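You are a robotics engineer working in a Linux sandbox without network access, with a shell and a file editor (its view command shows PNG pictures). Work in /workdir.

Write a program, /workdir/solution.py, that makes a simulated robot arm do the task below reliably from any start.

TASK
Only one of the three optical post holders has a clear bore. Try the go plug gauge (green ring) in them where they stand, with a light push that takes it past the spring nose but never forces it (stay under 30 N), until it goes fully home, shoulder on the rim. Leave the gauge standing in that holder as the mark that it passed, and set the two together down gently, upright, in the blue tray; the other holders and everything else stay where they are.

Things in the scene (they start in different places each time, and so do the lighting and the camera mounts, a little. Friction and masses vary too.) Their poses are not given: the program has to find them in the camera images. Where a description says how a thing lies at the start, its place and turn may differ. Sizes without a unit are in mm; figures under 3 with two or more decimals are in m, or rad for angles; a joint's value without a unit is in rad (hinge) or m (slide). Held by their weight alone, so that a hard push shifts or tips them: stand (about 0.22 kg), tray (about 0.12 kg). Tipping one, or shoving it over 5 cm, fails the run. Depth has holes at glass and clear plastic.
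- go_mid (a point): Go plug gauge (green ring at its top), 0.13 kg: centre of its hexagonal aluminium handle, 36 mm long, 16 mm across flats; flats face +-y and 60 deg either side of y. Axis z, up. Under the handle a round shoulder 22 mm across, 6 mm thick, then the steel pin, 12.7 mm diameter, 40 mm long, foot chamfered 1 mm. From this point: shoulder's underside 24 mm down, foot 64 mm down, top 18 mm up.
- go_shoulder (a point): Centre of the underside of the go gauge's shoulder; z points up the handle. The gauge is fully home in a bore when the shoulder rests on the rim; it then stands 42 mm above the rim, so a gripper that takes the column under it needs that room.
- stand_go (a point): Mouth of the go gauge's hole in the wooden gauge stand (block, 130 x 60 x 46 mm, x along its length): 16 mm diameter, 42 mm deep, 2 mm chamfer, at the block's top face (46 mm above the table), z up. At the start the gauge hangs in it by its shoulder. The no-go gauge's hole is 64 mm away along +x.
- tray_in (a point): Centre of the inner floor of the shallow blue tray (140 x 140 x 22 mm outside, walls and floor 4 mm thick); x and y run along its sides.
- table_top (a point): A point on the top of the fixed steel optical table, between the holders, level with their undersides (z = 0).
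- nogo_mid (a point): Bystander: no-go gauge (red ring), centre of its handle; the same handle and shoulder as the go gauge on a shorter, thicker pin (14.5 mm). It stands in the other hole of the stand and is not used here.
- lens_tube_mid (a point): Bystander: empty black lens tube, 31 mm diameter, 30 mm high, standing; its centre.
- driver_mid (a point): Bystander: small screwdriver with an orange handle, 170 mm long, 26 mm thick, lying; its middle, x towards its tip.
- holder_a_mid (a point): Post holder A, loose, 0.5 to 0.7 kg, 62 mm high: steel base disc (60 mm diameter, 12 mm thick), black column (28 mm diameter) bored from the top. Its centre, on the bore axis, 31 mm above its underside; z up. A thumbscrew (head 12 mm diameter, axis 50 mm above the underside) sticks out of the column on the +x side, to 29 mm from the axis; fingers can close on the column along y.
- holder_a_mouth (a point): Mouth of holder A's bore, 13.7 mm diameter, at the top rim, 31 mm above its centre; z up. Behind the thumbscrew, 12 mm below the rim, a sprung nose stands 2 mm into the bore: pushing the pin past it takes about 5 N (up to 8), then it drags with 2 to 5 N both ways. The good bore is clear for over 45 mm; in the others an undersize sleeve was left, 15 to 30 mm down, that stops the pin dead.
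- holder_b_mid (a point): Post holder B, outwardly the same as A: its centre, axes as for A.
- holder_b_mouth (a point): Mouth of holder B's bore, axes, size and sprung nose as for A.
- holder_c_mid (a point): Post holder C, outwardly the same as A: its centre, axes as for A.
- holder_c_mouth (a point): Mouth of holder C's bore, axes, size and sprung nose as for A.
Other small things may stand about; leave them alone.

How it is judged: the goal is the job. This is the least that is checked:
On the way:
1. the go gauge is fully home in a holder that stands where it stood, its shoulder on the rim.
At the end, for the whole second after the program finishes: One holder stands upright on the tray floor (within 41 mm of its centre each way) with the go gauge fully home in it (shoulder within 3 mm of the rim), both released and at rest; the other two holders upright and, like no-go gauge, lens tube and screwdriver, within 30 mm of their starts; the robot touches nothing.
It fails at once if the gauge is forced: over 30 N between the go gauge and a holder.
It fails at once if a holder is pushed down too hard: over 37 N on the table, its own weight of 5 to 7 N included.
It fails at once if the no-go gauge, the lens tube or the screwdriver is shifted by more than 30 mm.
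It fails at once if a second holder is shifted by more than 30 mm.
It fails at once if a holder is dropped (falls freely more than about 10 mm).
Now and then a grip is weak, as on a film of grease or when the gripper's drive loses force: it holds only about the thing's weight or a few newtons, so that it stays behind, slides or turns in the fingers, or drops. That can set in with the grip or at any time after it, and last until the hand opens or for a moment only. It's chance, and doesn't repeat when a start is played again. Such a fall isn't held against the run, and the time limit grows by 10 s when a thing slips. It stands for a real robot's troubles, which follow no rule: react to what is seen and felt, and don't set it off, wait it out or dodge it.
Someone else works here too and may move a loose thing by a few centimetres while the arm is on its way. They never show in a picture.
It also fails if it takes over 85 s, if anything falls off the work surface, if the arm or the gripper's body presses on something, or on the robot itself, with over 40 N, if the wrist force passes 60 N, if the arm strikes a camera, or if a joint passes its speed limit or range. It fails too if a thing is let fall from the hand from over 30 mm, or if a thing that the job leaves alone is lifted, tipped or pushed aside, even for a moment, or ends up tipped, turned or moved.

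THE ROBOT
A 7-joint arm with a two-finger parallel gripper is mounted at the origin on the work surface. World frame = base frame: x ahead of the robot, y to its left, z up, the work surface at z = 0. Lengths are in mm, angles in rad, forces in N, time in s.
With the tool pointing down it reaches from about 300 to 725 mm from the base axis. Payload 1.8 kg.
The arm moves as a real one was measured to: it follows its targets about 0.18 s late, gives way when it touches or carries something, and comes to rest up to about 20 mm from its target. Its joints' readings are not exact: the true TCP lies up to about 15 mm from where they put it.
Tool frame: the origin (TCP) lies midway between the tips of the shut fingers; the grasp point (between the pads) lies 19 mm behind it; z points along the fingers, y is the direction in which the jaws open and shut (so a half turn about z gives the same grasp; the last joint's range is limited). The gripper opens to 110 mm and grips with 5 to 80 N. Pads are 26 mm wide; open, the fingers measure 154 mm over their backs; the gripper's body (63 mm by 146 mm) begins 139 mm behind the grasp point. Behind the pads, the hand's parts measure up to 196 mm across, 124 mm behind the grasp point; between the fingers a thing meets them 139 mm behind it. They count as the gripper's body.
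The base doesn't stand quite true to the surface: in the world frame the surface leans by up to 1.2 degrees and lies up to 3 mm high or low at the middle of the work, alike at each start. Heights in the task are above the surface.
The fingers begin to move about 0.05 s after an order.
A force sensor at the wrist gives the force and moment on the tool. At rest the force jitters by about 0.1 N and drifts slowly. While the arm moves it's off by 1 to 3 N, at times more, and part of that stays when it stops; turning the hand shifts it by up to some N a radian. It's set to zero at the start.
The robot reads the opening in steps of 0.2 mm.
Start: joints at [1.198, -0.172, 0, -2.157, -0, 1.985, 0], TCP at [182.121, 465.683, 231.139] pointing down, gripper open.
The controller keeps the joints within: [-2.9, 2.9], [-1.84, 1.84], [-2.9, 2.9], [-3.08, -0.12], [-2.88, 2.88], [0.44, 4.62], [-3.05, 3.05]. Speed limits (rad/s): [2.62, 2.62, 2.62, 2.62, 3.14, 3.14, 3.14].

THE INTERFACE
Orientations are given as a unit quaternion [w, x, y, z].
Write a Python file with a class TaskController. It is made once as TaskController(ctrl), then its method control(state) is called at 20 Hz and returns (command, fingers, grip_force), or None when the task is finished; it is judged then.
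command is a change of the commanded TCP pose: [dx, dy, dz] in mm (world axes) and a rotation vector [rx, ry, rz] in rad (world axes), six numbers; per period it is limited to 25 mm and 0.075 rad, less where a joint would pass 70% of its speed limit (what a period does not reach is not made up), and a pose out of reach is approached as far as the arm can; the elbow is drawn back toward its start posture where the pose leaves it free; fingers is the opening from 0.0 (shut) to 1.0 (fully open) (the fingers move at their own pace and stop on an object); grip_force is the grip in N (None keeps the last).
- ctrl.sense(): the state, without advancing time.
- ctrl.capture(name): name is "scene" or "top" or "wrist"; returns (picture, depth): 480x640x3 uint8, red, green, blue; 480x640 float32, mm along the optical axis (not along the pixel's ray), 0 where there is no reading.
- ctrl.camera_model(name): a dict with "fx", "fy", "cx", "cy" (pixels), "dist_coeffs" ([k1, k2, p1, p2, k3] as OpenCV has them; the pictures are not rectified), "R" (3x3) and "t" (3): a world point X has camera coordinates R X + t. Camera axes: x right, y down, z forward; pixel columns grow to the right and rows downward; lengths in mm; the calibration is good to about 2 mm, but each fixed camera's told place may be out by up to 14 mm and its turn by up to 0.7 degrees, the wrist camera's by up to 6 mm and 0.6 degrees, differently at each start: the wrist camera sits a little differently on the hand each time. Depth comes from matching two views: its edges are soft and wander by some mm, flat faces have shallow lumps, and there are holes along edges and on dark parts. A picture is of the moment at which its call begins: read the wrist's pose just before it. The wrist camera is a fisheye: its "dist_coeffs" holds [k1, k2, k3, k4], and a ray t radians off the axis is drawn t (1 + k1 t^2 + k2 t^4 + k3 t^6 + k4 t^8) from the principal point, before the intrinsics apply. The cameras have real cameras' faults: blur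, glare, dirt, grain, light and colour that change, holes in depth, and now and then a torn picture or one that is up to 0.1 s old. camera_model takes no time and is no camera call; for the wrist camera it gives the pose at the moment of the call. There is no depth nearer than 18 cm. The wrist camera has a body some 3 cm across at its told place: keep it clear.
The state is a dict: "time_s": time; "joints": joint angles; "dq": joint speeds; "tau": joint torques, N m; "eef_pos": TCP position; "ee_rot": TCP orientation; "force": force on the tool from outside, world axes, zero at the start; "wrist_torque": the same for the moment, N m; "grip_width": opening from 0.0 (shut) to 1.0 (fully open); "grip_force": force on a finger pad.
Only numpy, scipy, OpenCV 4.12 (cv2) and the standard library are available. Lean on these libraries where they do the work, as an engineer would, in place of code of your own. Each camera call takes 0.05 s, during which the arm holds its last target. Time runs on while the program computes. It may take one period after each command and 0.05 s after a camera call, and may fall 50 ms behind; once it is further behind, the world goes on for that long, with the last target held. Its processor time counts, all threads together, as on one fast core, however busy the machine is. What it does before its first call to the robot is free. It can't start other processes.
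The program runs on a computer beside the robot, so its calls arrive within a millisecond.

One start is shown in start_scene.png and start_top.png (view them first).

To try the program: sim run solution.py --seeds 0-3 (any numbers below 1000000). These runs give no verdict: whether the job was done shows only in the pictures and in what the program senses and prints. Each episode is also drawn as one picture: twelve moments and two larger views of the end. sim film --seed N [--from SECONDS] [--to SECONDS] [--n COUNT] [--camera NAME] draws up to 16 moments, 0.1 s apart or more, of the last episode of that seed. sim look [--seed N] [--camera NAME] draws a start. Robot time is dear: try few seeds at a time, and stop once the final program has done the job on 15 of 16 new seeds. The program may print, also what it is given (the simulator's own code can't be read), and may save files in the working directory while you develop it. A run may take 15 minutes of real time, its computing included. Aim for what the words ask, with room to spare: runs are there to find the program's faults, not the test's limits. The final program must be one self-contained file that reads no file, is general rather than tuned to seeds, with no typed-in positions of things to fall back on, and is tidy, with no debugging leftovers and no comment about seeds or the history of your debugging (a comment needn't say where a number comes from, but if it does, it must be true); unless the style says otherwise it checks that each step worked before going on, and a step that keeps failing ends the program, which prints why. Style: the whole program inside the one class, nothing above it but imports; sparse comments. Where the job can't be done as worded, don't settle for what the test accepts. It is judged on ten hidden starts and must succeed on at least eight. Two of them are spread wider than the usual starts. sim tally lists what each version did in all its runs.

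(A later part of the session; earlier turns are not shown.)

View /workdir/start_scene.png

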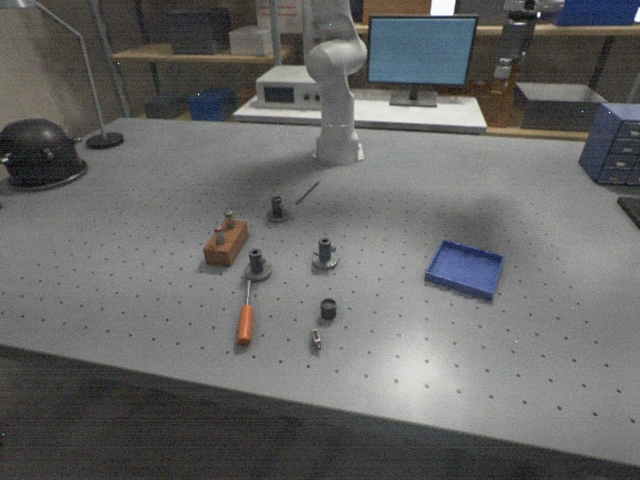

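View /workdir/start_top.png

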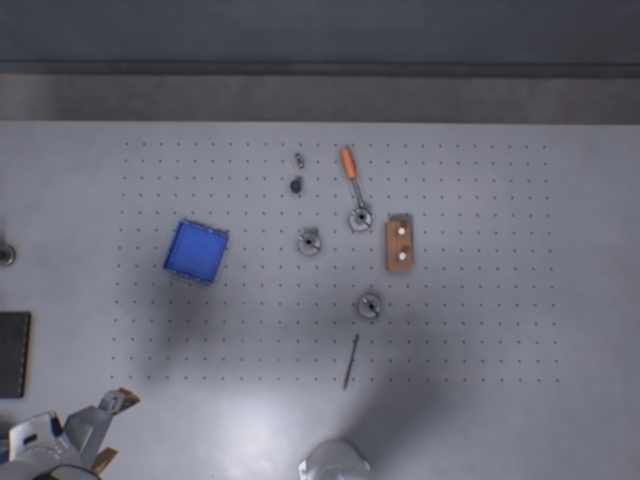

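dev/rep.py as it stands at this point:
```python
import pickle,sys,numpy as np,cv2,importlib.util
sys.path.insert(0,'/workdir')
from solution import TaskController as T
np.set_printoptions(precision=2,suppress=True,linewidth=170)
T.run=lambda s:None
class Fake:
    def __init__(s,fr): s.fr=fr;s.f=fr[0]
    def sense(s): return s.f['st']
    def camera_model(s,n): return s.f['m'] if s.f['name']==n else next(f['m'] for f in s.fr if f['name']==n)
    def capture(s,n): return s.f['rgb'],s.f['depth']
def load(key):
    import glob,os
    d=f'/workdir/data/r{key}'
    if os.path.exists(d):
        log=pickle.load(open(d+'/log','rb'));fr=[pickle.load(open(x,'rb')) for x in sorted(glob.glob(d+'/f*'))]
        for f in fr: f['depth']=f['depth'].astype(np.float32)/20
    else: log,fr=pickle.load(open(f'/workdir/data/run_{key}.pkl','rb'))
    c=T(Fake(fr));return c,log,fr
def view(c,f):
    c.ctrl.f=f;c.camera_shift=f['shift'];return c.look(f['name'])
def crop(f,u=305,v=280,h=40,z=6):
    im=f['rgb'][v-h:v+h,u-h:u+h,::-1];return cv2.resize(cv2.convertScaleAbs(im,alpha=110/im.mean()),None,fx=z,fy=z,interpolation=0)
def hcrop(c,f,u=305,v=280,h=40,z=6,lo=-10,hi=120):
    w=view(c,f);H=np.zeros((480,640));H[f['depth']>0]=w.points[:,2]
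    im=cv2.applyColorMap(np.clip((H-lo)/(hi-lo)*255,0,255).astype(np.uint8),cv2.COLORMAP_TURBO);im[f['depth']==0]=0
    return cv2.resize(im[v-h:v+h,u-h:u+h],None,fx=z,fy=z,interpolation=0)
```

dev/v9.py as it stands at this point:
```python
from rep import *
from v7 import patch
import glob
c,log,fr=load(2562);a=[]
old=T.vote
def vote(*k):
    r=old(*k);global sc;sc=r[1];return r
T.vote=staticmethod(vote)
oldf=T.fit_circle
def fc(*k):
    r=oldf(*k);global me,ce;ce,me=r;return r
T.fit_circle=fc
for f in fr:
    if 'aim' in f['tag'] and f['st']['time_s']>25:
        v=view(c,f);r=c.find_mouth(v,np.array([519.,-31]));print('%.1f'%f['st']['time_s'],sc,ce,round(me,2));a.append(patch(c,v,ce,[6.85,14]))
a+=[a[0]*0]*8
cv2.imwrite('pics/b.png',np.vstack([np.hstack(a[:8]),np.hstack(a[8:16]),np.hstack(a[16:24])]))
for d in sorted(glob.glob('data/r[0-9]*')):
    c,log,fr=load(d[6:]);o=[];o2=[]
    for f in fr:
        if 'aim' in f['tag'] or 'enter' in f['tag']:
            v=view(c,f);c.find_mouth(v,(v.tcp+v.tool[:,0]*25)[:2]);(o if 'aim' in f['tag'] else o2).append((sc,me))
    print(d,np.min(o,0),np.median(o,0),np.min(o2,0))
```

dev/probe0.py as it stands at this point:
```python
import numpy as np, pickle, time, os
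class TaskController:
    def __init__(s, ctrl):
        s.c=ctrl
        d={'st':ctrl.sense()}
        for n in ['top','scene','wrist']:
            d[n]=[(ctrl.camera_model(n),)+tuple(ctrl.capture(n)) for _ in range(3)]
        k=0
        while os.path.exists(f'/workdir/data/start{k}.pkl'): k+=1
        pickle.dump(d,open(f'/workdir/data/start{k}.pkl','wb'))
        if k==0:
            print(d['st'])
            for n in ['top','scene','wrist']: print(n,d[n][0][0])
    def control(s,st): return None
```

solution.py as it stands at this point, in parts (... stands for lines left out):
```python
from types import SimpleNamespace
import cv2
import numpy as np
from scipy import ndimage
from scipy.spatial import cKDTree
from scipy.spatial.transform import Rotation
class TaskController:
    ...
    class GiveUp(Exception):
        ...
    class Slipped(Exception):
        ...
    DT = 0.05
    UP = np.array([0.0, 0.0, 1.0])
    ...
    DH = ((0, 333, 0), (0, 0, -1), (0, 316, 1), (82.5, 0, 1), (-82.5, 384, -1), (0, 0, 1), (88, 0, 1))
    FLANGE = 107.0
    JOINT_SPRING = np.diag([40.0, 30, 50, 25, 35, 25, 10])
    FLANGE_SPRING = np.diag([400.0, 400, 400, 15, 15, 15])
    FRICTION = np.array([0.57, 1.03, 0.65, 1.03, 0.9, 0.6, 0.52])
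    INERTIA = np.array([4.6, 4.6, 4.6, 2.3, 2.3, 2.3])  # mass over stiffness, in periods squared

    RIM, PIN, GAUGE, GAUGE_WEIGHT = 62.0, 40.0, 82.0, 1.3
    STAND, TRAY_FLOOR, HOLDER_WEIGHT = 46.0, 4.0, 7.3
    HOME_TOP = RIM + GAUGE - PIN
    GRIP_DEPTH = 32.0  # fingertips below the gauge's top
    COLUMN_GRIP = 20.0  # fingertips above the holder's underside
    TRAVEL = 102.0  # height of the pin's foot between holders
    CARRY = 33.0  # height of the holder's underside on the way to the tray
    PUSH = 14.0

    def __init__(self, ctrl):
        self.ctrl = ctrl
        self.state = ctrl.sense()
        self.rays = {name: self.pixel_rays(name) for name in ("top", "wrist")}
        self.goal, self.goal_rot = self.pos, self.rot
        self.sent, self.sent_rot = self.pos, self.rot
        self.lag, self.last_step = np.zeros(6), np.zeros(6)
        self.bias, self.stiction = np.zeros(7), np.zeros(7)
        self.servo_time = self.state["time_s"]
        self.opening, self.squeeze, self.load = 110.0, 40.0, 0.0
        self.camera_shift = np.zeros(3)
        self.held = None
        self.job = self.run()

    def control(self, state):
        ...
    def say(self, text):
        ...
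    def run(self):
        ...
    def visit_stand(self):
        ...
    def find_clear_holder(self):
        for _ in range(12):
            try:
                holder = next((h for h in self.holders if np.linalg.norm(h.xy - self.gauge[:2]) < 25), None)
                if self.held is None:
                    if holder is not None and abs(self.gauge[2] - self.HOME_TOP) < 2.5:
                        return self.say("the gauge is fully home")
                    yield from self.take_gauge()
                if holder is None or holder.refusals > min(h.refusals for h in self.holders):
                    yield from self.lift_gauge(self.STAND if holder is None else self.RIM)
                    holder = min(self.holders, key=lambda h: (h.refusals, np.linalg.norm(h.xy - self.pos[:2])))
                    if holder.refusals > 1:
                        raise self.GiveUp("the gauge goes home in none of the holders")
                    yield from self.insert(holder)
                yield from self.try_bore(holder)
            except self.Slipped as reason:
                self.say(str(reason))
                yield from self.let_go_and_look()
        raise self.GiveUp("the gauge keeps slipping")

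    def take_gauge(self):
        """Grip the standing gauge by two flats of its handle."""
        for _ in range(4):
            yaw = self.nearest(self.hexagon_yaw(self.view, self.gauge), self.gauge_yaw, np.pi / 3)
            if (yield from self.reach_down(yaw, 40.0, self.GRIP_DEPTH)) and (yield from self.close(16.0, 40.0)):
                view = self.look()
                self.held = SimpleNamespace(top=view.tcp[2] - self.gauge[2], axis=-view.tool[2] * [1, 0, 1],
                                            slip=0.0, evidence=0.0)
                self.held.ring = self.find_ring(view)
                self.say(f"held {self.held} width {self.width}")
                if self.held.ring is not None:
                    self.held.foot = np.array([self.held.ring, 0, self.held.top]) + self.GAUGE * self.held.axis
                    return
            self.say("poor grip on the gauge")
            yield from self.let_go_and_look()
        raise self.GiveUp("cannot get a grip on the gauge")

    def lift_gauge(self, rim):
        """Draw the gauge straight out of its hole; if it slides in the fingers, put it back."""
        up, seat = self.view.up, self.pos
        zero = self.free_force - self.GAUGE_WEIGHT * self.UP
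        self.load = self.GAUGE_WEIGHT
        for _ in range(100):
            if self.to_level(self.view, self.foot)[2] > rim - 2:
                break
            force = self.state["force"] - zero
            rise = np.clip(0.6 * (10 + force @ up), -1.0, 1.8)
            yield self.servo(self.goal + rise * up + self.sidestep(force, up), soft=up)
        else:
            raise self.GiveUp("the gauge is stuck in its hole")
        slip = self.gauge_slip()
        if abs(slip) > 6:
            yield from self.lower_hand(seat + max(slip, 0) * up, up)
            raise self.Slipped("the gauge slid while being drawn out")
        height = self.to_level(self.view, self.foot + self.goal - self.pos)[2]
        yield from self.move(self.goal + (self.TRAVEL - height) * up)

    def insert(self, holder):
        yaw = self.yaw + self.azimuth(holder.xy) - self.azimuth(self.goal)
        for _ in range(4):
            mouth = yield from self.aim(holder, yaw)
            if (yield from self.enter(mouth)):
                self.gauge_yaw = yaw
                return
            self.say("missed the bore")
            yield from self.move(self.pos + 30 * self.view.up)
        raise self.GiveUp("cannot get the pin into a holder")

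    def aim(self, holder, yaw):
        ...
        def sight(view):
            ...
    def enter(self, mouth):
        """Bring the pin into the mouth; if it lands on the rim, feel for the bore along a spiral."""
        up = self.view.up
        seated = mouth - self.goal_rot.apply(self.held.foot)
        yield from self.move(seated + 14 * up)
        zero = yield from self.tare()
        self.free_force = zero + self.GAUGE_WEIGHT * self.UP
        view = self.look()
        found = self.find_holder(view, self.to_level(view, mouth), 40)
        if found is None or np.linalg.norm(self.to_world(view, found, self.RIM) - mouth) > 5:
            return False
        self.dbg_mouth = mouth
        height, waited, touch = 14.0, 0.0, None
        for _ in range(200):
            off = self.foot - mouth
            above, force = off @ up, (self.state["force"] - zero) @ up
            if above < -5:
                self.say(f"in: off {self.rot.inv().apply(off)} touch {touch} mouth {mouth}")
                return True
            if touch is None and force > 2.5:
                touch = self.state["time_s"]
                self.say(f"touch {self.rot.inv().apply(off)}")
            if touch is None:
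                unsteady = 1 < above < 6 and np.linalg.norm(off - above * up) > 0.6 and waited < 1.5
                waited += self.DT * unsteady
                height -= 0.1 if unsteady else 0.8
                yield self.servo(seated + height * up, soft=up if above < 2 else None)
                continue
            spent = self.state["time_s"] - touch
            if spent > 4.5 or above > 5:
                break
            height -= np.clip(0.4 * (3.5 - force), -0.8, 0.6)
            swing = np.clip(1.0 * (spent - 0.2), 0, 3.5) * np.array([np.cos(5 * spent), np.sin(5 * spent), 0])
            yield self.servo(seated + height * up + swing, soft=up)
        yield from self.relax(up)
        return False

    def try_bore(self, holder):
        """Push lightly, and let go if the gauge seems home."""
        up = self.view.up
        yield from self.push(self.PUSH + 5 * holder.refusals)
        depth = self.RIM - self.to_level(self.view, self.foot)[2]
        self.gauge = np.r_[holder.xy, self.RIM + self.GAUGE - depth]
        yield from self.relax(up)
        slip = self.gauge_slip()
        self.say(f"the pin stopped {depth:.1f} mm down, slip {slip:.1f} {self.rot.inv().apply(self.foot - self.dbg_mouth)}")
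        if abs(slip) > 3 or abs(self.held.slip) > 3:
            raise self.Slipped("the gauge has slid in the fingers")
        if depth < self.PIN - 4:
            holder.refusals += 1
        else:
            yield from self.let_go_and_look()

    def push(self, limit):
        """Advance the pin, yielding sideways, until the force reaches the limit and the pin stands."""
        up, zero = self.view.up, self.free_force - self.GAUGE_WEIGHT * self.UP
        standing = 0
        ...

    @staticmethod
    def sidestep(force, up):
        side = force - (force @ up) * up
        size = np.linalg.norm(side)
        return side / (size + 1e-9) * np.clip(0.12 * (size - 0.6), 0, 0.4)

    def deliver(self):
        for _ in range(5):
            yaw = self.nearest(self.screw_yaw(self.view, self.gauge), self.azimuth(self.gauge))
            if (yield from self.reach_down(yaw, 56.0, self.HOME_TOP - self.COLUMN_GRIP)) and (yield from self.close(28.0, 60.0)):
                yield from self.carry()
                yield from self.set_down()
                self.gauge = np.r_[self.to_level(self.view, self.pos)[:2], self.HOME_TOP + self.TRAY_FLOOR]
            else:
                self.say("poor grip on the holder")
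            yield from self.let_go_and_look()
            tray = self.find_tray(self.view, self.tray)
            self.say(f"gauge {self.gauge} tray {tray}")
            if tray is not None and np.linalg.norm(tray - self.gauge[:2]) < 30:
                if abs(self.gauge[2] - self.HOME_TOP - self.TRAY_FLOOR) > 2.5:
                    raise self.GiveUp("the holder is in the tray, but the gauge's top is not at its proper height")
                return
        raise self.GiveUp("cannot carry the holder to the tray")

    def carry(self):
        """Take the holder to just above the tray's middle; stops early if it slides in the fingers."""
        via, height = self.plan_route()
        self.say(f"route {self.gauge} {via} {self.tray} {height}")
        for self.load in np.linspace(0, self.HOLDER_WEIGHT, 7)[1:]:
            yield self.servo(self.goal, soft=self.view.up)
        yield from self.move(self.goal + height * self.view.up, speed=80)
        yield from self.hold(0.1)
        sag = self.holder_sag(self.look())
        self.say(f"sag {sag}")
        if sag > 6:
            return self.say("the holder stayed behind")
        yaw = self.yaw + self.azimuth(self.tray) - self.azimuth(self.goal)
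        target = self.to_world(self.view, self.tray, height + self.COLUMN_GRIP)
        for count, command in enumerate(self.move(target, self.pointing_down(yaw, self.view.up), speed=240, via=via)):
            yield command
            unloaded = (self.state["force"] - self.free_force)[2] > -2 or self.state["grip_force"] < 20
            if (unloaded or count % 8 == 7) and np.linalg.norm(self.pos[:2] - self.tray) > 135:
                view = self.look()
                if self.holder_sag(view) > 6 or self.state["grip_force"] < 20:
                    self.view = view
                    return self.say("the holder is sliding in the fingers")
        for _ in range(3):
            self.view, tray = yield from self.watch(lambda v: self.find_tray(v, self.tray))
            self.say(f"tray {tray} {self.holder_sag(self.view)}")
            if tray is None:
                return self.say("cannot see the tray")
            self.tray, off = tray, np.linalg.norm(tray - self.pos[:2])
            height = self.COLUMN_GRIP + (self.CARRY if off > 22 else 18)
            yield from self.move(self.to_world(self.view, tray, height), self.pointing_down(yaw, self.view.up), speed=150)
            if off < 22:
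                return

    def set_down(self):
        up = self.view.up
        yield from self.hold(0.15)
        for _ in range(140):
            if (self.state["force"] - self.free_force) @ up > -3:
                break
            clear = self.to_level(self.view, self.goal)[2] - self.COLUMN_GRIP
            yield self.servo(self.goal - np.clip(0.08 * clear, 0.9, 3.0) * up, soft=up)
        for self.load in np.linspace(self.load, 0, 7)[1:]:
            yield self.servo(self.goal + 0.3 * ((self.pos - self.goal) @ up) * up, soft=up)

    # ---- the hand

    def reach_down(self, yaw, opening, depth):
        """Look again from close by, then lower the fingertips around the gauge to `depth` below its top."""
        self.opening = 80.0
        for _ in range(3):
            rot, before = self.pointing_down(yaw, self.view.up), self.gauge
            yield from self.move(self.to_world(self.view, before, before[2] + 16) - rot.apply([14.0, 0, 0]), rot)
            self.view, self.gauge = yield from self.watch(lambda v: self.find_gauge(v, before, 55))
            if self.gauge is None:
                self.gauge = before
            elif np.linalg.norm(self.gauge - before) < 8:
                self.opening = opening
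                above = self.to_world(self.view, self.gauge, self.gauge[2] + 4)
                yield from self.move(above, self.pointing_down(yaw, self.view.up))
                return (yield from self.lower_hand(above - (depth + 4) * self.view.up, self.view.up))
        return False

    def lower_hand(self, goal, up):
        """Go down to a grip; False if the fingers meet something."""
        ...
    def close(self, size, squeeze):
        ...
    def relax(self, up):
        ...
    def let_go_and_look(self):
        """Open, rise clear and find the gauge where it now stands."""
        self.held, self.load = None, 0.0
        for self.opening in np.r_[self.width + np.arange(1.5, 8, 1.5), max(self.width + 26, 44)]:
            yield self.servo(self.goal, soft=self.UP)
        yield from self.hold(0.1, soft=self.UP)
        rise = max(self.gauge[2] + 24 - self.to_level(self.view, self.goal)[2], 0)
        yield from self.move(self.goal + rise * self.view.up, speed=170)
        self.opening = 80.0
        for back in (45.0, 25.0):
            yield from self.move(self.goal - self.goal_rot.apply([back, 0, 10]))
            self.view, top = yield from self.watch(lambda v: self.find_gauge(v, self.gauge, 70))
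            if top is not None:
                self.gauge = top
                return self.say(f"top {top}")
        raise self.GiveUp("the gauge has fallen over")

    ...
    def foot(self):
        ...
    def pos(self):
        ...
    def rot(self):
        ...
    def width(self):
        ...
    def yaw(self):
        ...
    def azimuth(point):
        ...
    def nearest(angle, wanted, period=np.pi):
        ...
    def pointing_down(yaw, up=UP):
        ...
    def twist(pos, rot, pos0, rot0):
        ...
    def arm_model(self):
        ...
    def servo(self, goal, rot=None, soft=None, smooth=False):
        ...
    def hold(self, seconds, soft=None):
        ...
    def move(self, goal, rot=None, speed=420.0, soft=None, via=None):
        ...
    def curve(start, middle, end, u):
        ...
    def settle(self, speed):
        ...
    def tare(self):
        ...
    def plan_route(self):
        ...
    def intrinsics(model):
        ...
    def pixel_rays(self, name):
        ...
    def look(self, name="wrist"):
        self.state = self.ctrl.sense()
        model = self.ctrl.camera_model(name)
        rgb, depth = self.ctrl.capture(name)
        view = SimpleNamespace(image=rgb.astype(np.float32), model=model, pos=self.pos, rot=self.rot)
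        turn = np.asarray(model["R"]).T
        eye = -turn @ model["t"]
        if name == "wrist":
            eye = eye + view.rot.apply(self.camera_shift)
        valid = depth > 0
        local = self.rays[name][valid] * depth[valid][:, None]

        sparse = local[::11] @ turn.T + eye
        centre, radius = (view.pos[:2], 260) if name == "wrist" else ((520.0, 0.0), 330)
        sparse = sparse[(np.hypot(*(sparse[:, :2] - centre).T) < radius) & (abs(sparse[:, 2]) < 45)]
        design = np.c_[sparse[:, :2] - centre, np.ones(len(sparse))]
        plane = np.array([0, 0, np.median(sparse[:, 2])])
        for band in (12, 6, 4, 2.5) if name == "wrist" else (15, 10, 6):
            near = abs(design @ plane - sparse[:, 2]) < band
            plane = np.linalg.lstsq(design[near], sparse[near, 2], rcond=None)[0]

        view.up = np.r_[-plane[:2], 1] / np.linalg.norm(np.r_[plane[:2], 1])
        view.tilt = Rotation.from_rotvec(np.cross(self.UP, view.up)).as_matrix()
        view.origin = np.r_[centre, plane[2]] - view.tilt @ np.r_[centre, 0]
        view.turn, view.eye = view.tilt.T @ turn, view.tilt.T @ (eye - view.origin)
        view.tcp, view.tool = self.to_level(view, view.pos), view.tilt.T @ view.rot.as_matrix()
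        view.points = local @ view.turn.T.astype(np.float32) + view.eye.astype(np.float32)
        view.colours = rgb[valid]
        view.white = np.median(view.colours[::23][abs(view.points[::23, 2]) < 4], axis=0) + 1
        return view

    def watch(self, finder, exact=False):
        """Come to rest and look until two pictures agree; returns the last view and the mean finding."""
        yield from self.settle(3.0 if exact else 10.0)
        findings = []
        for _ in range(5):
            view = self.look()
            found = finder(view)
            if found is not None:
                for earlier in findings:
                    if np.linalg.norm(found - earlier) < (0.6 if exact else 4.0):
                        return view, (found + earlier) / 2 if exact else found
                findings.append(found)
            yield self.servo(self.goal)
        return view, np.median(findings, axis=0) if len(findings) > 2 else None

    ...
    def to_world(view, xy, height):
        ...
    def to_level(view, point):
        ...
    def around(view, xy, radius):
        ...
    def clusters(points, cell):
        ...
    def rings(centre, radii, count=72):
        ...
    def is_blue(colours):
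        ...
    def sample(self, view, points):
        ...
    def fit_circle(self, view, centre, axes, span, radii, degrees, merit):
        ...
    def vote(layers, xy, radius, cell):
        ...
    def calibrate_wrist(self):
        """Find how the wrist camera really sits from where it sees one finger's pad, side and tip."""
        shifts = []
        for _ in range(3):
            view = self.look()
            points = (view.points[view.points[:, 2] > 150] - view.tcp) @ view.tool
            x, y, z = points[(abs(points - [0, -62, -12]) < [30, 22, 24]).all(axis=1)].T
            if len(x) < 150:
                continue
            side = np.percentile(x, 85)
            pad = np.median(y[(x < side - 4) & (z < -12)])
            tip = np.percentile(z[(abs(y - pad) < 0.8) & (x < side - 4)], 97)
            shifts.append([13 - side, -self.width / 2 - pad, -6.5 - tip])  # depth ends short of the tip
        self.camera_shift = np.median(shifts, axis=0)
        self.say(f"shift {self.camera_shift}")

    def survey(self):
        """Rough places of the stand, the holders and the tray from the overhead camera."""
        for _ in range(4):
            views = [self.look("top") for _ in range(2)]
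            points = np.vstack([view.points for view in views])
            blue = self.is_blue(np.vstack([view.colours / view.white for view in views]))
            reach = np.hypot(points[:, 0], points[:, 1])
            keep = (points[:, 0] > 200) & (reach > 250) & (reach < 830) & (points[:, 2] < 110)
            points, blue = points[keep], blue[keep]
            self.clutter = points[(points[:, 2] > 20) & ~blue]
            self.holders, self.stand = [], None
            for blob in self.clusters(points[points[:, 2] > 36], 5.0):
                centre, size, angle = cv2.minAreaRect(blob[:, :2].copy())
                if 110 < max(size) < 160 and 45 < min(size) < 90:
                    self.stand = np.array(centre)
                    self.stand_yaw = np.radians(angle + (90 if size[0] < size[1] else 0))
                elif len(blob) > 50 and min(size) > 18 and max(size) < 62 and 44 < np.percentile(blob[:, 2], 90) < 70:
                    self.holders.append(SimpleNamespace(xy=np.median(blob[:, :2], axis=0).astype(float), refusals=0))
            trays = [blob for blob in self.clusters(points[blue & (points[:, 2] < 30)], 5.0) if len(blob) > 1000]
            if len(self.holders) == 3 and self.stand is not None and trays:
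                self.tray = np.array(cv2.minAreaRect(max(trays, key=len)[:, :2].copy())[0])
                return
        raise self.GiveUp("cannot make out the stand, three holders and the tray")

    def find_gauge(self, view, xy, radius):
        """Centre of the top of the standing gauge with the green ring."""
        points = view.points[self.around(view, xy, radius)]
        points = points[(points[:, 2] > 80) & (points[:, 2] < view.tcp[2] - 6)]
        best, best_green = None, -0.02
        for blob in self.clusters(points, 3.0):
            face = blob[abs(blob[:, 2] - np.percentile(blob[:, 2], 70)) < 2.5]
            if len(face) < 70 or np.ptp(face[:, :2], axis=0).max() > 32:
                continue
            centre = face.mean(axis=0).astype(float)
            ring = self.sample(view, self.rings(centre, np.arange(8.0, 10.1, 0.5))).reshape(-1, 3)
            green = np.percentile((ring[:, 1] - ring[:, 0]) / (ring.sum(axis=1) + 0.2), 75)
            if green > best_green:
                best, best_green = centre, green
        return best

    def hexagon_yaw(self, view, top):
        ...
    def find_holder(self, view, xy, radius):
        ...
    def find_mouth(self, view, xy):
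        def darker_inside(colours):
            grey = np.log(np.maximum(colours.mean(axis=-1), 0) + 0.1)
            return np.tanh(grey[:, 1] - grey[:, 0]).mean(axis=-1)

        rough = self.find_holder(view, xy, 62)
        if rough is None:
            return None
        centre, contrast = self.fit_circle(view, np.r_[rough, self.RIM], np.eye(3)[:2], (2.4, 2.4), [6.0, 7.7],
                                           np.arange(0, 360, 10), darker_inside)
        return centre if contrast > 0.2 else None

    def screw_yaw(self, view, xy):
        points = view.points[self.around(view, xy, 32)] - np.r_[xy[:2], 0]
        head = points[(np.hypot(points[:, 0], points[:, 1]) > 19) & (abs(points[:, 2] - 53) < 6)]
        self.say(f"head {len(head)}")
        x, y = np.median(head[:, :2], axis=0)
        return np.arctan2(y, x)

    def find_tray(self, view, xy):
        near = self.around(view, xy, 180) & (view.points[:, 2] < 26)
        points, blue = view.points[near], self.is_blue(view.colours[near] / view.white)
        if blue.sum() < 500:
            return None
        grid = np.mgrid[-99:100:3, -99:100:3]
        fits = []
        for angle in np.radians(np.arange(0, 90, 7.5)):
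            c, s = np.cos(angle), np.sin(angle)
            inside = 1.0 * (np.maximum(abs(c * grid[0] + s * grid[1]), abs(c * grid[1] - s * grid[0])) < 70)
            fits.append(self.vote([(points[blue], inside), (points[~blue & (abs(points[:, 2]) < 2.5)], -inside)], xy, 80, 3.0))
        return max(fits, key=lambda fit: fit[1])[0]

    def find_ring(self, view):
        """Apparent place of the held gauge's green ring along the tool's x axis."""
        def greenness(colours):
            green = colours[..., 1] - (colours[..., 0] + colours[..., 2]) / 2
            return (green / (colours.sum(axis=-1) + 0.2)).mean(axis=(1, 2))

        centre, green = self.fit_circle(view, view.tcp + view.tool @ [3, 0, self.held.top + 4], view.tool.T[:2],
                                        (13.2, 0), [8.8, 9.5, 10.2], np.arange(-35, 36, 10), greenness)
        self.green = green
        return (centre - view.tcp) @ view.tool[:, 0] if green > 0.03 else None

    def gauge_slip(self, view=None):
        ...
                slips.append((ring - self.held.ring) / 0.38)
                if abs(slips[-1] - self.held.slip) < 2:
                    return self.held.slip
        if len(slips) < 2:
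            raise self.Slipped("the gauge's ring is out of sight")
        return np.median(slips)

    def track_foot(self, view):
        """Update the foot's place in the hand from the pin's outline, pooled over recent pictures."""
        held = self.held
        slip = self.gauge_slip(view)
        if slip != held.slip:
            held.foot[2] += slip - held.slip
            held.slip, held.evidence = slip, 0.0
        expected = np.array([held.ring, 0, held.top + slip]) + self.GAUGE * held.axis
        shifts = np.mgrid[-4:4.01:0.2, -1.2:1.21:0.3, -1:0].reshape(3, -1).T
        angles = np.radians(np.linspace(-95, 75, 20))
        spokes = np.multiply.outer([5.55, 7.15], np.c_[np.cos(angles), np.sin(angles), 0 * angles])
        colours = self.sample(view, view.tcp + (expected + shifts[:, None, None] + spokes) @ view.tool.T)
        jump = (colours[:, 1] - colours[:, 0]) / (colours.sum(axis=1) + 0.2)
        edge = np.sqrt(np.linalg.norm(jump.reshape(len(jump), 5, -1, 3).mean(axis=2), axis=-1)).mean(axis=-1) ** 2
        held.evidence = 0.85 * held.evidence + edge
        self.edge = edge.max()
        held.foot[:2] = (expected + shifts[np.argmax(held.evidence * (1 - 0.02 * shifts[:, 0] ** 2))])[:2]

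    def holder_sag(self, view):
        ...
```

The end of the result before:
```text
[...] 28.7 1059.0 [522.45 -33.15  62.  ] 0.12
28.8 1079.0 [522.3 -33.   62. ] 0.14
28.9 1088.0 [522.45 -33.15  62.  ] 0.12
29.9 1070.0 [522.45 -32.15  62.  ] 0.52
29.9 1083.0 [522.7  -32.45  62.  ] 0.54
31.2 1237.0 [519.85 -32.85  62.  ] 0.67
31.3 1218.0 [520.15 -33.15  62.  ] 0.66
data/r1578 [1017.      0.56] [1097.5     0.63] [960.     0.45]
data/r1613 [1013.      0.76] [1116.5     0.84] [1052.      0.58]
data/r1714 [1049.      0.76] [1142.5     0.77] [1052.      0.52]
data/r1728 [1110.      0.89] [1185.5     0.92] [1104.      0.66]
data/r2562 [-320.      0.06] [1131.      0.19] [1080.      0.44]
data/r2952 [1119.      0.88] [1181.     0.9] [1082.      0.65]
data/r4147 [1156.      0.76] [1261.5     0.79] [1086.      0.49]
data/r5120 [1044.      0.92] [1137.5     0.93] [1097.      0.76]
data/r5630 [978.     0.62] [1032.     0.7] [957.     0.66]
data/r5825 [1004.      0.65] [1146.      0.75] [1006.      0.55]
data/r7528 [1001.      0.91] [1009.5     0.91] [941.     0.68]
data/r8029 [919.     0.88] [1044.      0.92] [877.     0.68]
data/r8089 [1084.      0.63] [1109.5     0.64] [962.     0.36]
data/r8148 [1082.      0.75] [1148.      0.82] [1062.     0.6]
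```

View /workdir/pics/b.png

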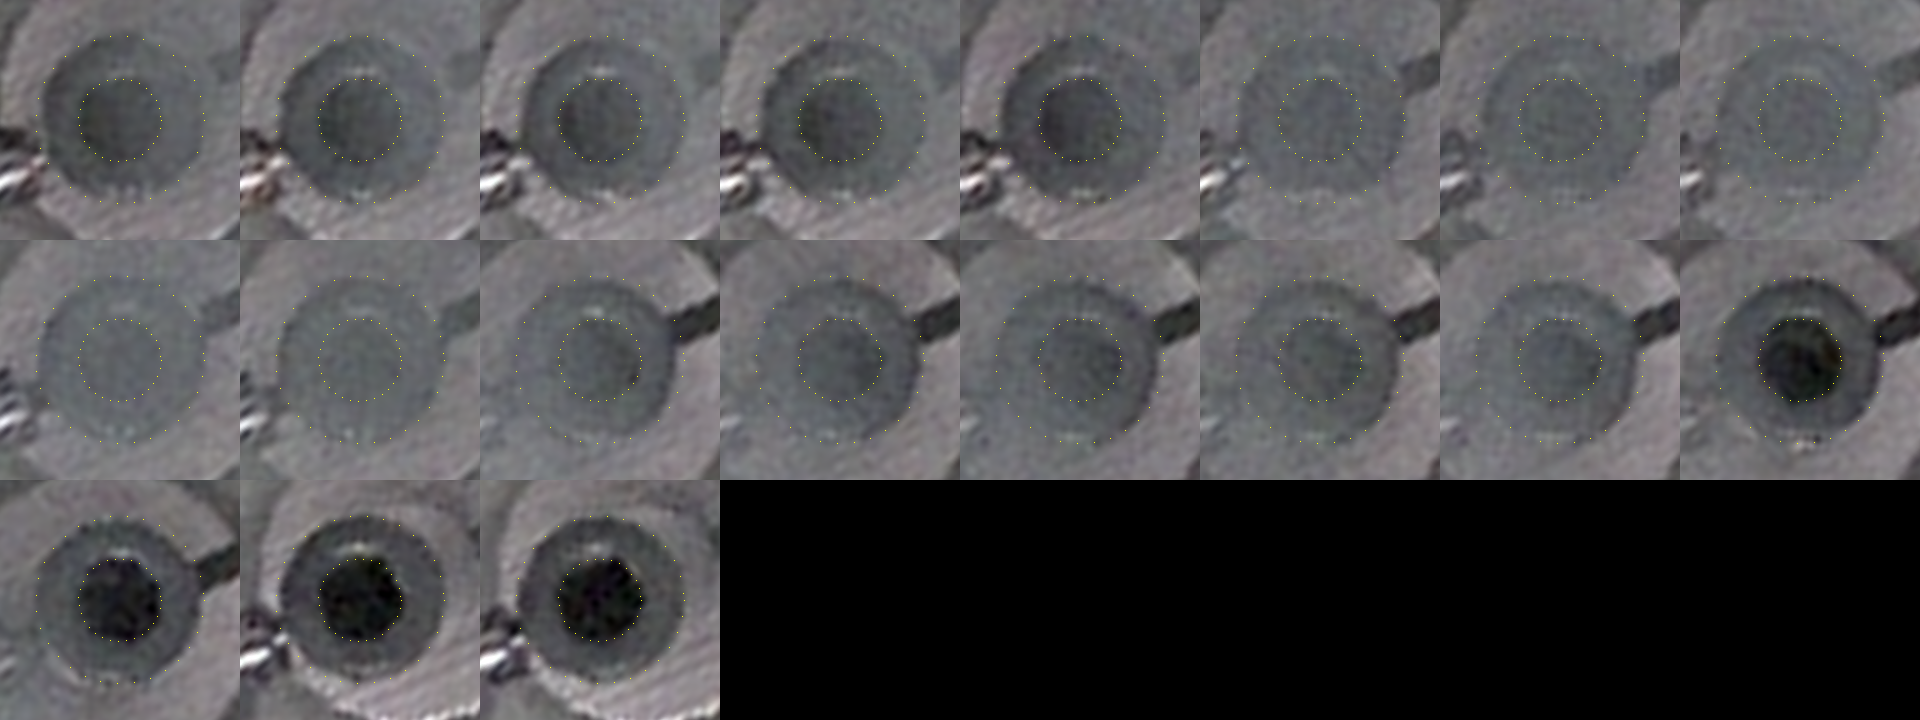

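```bash
cd /workdir; cp solution.py dev/v2_solution.py; cat > dev/v10.py <<'E'
from rep import *
import glob
for d in sorted(glob.glob('data/r[0-9]*')):
    c,log,fr=load(d[6:])
    for i,f in enumerate(fr):
        if f['tag'].startswith('take_gauge'):
            v=view(c,fr[i-1]);g=c.find_gauge(v,v.tcp,40);v=view(c,f);t=(g-v.tcp)@v.tool
            from types import SimpleNamespace as S
            c.held=S(top=v.tcp[2]-g[2]);r=c.find_ring(v);print(d,t,'%.2f %.2f %.3f'%(r,r-t[0],c.green))
E
python3 dev/v10.py
python3 - <<'E'
import re
s=open('solution.py').read()
def rep(a,b):
    global s
    assert s.count(a)==1,(s.count(a),a)
    s=s.replace(a,b)
def block(a,b,new):
    global s
    i=s.index(a);j=s.index(b,i);s=s[:i]+new+s[j:]
s='\n'.join(l for l in s.split('\n') if not re.search(r'^\s+self\.say\(f"(offset|held|foot|in:|touch|gauge|route|sag|tray|width|room|shift|head)|self\.dbg_mouth = |self\.green = |self\.edge = ',l))
rep("TRAVEL = 102.0","TRAVEL = 106.0")
rep("    PUSH = 14.0\n","    PUSH = 14.0  # N; 5 more on a holder's second try\n")
rep("""        self.held = None
        self.job""","""        self.stand, self.stand_yaw, self.holders, self.tray, self.clutter = None, 0.0, [], None, None
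        self.gauge, self.gauge_yaw = None, 0.0  # the top of the gauge where it last stood
        self.held = None  # how the gauge sits in the fingers
        self.view = None  # the latest wrist view taken at rest
        self.free_force = np.zeros(3)  # the force reading with nothing held or touched
        self.job""")
rep('for name in ("top", "wrist")}','for name in ("top", "scene", "wrist")}')
rep("abs(self.gauge[2] - self.HOME_TOP) < 2.5:\n                        return self.say","abs(self.gauge[2] - self.HOME_TOP) < 3:\n                        return self.say")
block("                view = self.look()\n                self.held = Simple","            self.say(\"poor grip on the gauge\")",'''                view = self.look()
                top = (self.gauge - view.tcp) @ view.tool
                ring = self.find_ring(view, top[2])
                x = top[0] - 1.5  # depth smears the top towards the camera
                ring = ring if ring is not None and abs(ring - x) < 4 else None
                axis = -view.tool[2] * [1, 0, 1]
                foot = np.array([x if ring is None else ring, 0, top[2]]) + self.GAUGE * axis
                self.held = SimpleNamespace(top=top[2], ring=ring, axis=axis, foot=foot, first_foot=foot.copy(),
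                                            slip=0.0, evidence=0.0)
                return
''')
rep('''        slip = self.gauge_slip()
        if abs(slip) > 6:
            yield from self.lower_hand(seat + max(slip, 0) * up, up)
            raise self.Slipped("the gauge slid while being drawn out")
''','''        slip = self.gauge_slip() - self.held.slip
        if slip > 6 or (self.state["force"] - zero) @ up < -4.5:
            yield from self.lower_hand(seat + max(slip, 0) * up, up)
            raise self.Slipped("the gauge did not come out cleanly")
''')
rep("if it slides in the fingers, put it back.","if it slides or brings the holder along, put it back.")
rep('''            if (yield from self.enter(mouth)):
                self.gauge_yaw = yaw
''','''            self.gauge, self.gauge_yaw = np.r_[holder.xy, self.RIM + self.GAUGE - 8], yaw
            if (yield from self.enter(mouth)):
''')
block("    def try_bore","    def push",'''    def try_bore(self, holder):
        """Push lightly; if the gauge seems home, let go of it to see."""
        yield from self.push(self.PUSH + 5 * holder.refusals)
        yield from self.relax(self.view.up)
        slip = self.gauge_slip()
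        depth = self.RIM - self.to_level(self.view, self.foot)[2] + slip - self.held.slip
        self.gauge = np.r_[holder.xy, self.RIM + self.GAUGE - depth]
        self.say(f"the pin stopped {depth:.0f} mm down")
        if slip and depth > 6:
            raise self.Slipped("the gauge has slid in the fingers")
        holder.refusals += 1
        if depth > self.PIN - 7:
            yield from self.let_go_and_look()

''')
block("    def deliver","    def set_down",'''    def deliver(self):
        for _ in range(5):
            yaw = self.nearest((yield from self.find_screw()), self.azimuth(self.gauge))
            reached = yield from self.reach_down(yaw, 50.0, self.HOME_TOP - self.COLUMN_GRIP)
            if reached and (yield from self.close(28.0, 60.0)):
                if (yield from self.carry()):
                    yield from self.centre_over_tray()
                else:
                    self.say("the holder slid in the fingers")
                yield from self.set_down()
                self.gauge = np.r_[self.to_level(self.view, self.pos)[:2], self.HOME_TOP + self.TRAY_FLOOR]
            else:
                self.say("poor grip on the holder")
            yield from self.let_go_and_look()
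            tray = self.find_tray(self.view, self.tray)
            self.tray = self.tray if tray is None else tray
            if np.linalg.norm(self.tray - self.gauge[:2]) < 30:
                if abs(self.gauge[2] - self.HOME_TOP - self.TRAY_FLOOR) > 3:
                    raise self.GiveUp("the holder is in the tray, but the gauge's top is not at its proper height")
                return
        raise self.GiveUp("cannot carry the holder to the tray")

    def find_screw(self):
        """Direction of the thumbscrew of the holder under the gauge."""
        for _ in range(3):
            points = self.view.points[self.around(self.view, self.gauge, 32)] - self.gauge
            head = points[(np.hypot(points[:, 0], points[:, 1]) > 19) & (abs(points[:, 2] + 51) < 6)]
            if len(head) >= 15:
                return self.azimuth(np.median(head, axis=0))
            side = np.sign(np.sin(self.azimuth(self.gauge) - self.yaw)) or 1
            rot = self.pointing_down(self.yaw + side, self.view.up)
            yield from self.move(self.to_world(self.view, self.gauge, self.gauge[2] + 30) - rot.apply([55.0, 0, 0]), rot)
            yield from self.settle(10.0)
            self.view = self.look()
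        raise self.GiveUp("cannot see the thumbscrew")

    def carry(self):
        """Lift the holder and take it over the tray; False if it slides and has to be set down."""
        via, height = self.plan_route()
        up = self.view.up
        for self.load in np.linspace(0, self.HOLDER_WEIGHT, 7)[1:]:
            yield self.servo(self.goal, soft=up)
        yield from self.move(self.goal + height * up, speed=80)
        yield from self.hold(0.1)
        if self.holder_sag(self.look()) > 7:
            return False
        rot = self.pointing_down(self.yaw + self.azimuth(self.tray) - self.azimuth(self.goal), up)
        target = self.to_world(self.view, self.tray, height + self.COLUMN_GRIP)
        for count, command in enumerate(self.move(target, rot, speed=230, via=via)):
            yield command
            unloaded = (self.state["force"] - self.free_force) @ up > -3
            over_tray = np.linalg.norm(self.goal[:2] - self.tray) < 135
            weak = self.state["grip_force"] < 0.3 * self.squeeze and not over_tray
            if unloaded or weak or count % 8 == 7:
                view = self.look()
                sag = self.holder_sag(view)
                if sag > 7 and over_tray and not unloaded:
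                    yield from self.move(self.goal + sag * up)
                    yield from self.move(target + sag * up, rot, speed=230)
                    return True
                if sag > 7 or weak:
                    self.view = view
                    return False
        return True

    def centre_over_tray(self):
        for _ in range(3):
            self.view, tray = yield from self.watch(lambda v: self.find_tray(v, self.tray))
            if tray is None:
                return self.say("cannot see the tray under the holder")
            self.tray, inside = tray, np.linalg.norm(tray - self.pos[:2]) < 22
            height = self.COLUMN_GRIP + max(self.holder_sag(self.view), 0) + (18 if inside else self.CARRY)
            yield from self.move(self.to_world(self.view, tray, height), self.pointing_down(self.yaw, self.view.up), speed=150)
            if inside:
                return

''')
rep('''            if (self.state["force"] - self.free_force) @ up > -3:
                break
            clear = self.to_level(self.view, self.goal)[2] - self.COLUMN_GRIP
            yield self.servo(self.goal - np.clip(0.08 * clear, 0.9, 3.0) * up, soft=up)
''','''            if (self.state["force"] - self.free_force) @ up > -3:
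                break
            clear = self.to_level(self.view, self.goal)[2] - self.COLUMN_GRIP
            yield self.servo(self.goal - np.clip(0.05 * clear, 0.9, 2.5) * up, soft=up)
        else:
            raise self.GiveUp("cannot feel the holder touch down")
''')
rep("max(self.width + 26, 44)","max(self.width + 24, 42)")
rep('''                self.gauge = top
                return self.say(f"top {top}")
        raise self.GiveUp("the gauge has fallen over")''','''                self.gauge = top
                return
        raise self.GiveUp("the gauge is not standing where it was left; it has probably fallen over")''')
rep('''        self.state = self.ctrl.sense()
        model = self.ctrl.camera_model(name)
        rgb, depth = self.ctrl.capture(name)
''','''        for _ in range(5):
            self.state = self.ctrl.sense()
            model = self.ctrl.camera_model(name)
            rgb, depth = self.ctrl.capture(name)
            if np.count_nonzero(depth) > 40000:
                break
        else:
            raise self.GiveUp(f"the {name} camera gives no depth")
''')
rep('''        self.camera_shift = np.median(shifts, axis=0)
''','''        if not shifts:
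            raise self.GiveUp("the wrist camera cannot see the fingers")
        self.camera_shift = np.median(shifts, axis=0)
''')
rep('''        shifts = []
        for _ in range(3):
            view = self.look()''','''        shifts = []
        for _ in range(4):
            view = self.look()''')
block("    def survey","    def find_gauge",'''    def survey(self):
        """Rough places of the stand, the holders and the tray from a fixed camera."""
        for name in ("top", "top", "scene", "scene"):
            views = [self.look(name) for _ in range(2)]
            points = np.vstack([view.points for view in views])
            colours = np.vstack([view.colours / view.white for view in views])
            reach = np.hypot(points[:, 0], points[:, 1])
            keep = (points[:, 0] > 200) & (reach > 250) & (reach < 830) & (points[:, 2] < 110)
            points, colours = points[keep], colours[keep]
            tall, blue, wood = points[:, 2] > 36, self.is_blue(colours), colours[:, 0] > 1.35 * colours[:, 2]
            block, tray = (max(self.clusters(points[chosen], 5.0), key=len, default=[])
                           for chosen in (tall & wood, blue & (points[:, 2] < 30)))
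            if len(block) < 300 or len(tray) < 800:
                continue
            centre, size, angle = cv2.minAreaRect(block[:, :2].copy())
            self.stand, self.stand_yaw = np.array(centre), np.radians(angle + (90 if size[0] < size[1] else 0))
            self.tray = np.array(cv2.minAreaRect(tray[:, :2].copy())[0])
            self.clutter = points[(points[:, 2] > 20) & ~blue]
            local = Rotation.from_euler("z", -self.stand_yaw).apply(points[tall] - np.r_[self.stand, 0])
            blobs = self.clusters(points[tall][(abs(local[:, :2]) > [78, 43]).any(axis=1)], 5.0)
            blobs = [blob for blob in blobs if len(blob) > 50 and np.ptp(blob[:, :2], axis=0).max() < 75
                     and 44 < np.percentile(blob[:, 2], 90) < 70]
            if len(blobs) >= 3:
                self.holders = [SimpleNamespace(xy=np.median(blob[:, :2], axis=0).astype(float), refusals=0)
                                for blob in sorted(blobs, key=len)[-3:]]
                return
        raise self.GiveUp("cannot make out the stand, three holders and the tray")

''')
rep("best, best_green = None, -0.02","best, best_green = None, -0.035")
rep("return centre if contrast > 0.2 else None","return centre if contrast > 0.06 else np.r_[rough, self.RIM]")
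block("    def screw_yaw","    def find_tray","")
block("    def find_ring","    def track_foot",'''    def find_ring(self, view, top):
        """Apparent place of the held gauge's green ring along the tool's x axis, if it shows."""
        def greenness(colours):
            green = colours[..., 1] - (colours[..., 0] + colours[..., 2]) / 2
            return (green / (colours.sum(axis=-1) + 0.2)).mean(axis=(1, 2))

        centre, green = self.fit_circle(view, view.tcp + view.tool @ [3, 0, top + 4], view.tool.T[:2],
                                        (13.2, 0), [8.8, 9.5, 10.2], np.arange(-35, 36, 10), greenness)
        return (centre - view.tcp) @ view.tool[:, 0] if green > 0.03 else None

    def gauge_slip(self, view=None):
        """How far the gauge has slid towards the fingertips; a change has to show in three pictures."""
        held, slips = self.held, []
        while len(slips) < 3:
            ring = self.find_ring(view if view and not slips else self.look(), held.top)
            if ring is None or held.ring is None:
                return held.slip
            slips.append((ring - held.ring) / 0.38)  # the camera sees the ring at a slant
            if abs(slips[-1] - held.slip) < 3.5:
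                return held.slip
        return np.median(slips)

''')
rep("        expected = np.array([held.ring, 0, held.top + slip]) + self.GAUGE * held.axis\n","        expected = held.first_foot + [0, 0, slip]\n")
rep("""            held.foot[2] += slip - held.slip
""","")
rep("held.foot[:2] = (expected + shifts[np.argmax(held.evidence * (1 - 0.02 * shifts[:, 0] ** 2))])[:2]","held.foot = expected + shifts[np.argmax(held.evidence - shifts ** 2 @ [0.025, 0.04, 0])] * [1, 1, 0]")
open('solution.py','w').write(s)
E
cat > dev/v11.py <<'E'
from rep import *
for k in range(8):
    d=pickle.load(open(f'data/start{k}.pkl','rb'))
    for cam in ('top','scene'):
        class C:
            n=0
            def sense(s):return d['st']
            def camera_model(s,n):return d[cam if n!='wrist' else n][0][0]
            def capture(s,n):s.n+=1;return d[cam][s.n%3][1:]
        c=T(C());x=c.ctrl
        try:c.survey();print(k,cam,x.n,c.stand,'%.2f'%c.stand_yaw,c.tray,*sorted([h.xy for h in c.holders],key=lambda p:p[0]))
        except Exception as e:print(k,cam,repr(e))
E
python3 dev/v11.py; grep -n "say(" solution.py
```

```text
data/r1578 [  0.35   0.13 -33.68] -0.15 -0.50 0.070
data/r1613 [ -0.01  -0.32 -32.46] -1.65 -1.64 0.172
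data/r1714 [  0.44  -0.06 -33.21] -0.45 -0.89 0.087
data/r1728 [  0.5   -0.34 -33.39] 0.45 -0.05 0.054
data/r2562 [  0.66   0.58 -32.66] -1.80 -2.46 0.088
data/r2952 [  0.79  -0.67 -33.77] -0.75 -1.54 0.088
data/r4147 [  0.42   0.09 -33.41] -1.05 -1.47 0.158
data/r5120 [ -0.4   -0.04 -32.27] -2.85 -2.45 0.142
data/r5630 [ -0.03   0.11 -32.57] -2.70 -2.67 0.121
data/r5825 [ -0.42  -0.02 -32.28] -1.35 -0.93 0.187
data/r5825 [ -0.48   0.66 -32.24] -1.35 -0.87 0.153
data/r7528 [  0.09   0.58 -31.87] -2.55 -2.64 0.094
data/r7528 [ -0.1    0.25 -32.05] -2.25 -2.15 0.125
data/r8029 [  0.69   0.2  -33.55] -0.30 -0.99 0.188
data/r8089 [ -0.41  -0.02 -33.88] -0.90 -0.49 0.078
data/r8148 [ -1.14   1.05 -33.01] -1.05 0.09 0.099
0 top 2 [606.49 405.78] 2.90 [ 429.18 -425.08] [446.57  45.63] [556.   113.41] [677.34 126.15]
0 scene 2 [620.44 382.48] 2.91 [ 442.57 -447.09] [470.34  29.47] [580.6   91.63] [700.09 107.43]
1 top 2 [540.08 232.69] 2.65 [ 416.93 -384.83] [ 491.73 -230.37] [ 612.22 -155.03] [648.75  47.53]
1 scene 2 [540.44 242.41] 2.58 [ 410.07 -371.65] [ 503.46 -214.65] [ 620.14 -137.88] [657.48  59.14]
2 top 2 [ 509.86 -379.8 ] 3.11 [530.74 409.73] [391.11 218.7 ] [461.47  34.16] [ 525.13 -112.09]
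2 scene 2 [ 494.59 -368.36] 3.08 [504.52 417.19] [384.91 224.97] [456.51  41.33] [ 517.94 -100.18]
3 top 2 [ 584.79 -376.61] 3.02 [450.51 242.25] [438.33  32.72] [549.82 124.12] [ 678.35 -111.41]
3 scene 2 [ 565.05 -382.12] 3.03 [419.39 241.56] [426.79  31.28] [537.95 119.46] [ 670.77 -115.07]
4 top 2 [ 647.95 -329.66] 0.37 [483.91 410.17] [483.7 -32.8] [569.05 224.76] [633.19 100.15]
4 scene 2 [ 654.84 -334.08] 0.37 [468.54 396.09] [492.85 -38.87] [578.8  217.27] [638.83  91.31]
5 top 2 [ 543.74 -306.38] 2.83 [476.49 293.34] [507.4  122.77] [511.18 -94.88] [657.6   -8.64]
5 scene 2 [ 555.4  -312.47] 2.87 [472.49 286.6 ] [521.74 111.5 ] [ 526.24 -100.16] [672.6  -13.51]
6 top 2 [474.3  303.02] 2.99 [ 574.22 -294.25] [503.22 171.36] [505.96 -21.68] [618.65 128.02]
6 scene 2 [490.74 321.43] 2.89 [ 579.9  -290.82] [518.81 172.89] [525.79 -20.05] [634.91 131.62]
7 top 2 [614.46 324.04] 0.38 [ 519.58 -368.45] [451.5  243.71] [477.16   1.28] [607.57 -37.7 ]
7 scene 2 [605.34 335.62] 0.39 [ 494.41 -357.16] [451.47 254.32] [473.44  18.53] [603.81 -23.95]
64:            self.say(f"giving up: {reason}")
67:    def say(self, text):
78:        self.say("done: the holder stands in the tray with the gauge home")
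104:                        return self.say("the gauge is fully home")
114:                self.say(str(reason))
133:            self.say("poor grip on the gauge")
164:            self.say("missed the bore")
229:        self.say(f"the pin stopped {depth:.0f} mm down")
262:                    self.say("the holder slid in the fingers")
266:                self.say("poor grip on the holder")
323:                return self.say("cannot see the tray under the holder")
```

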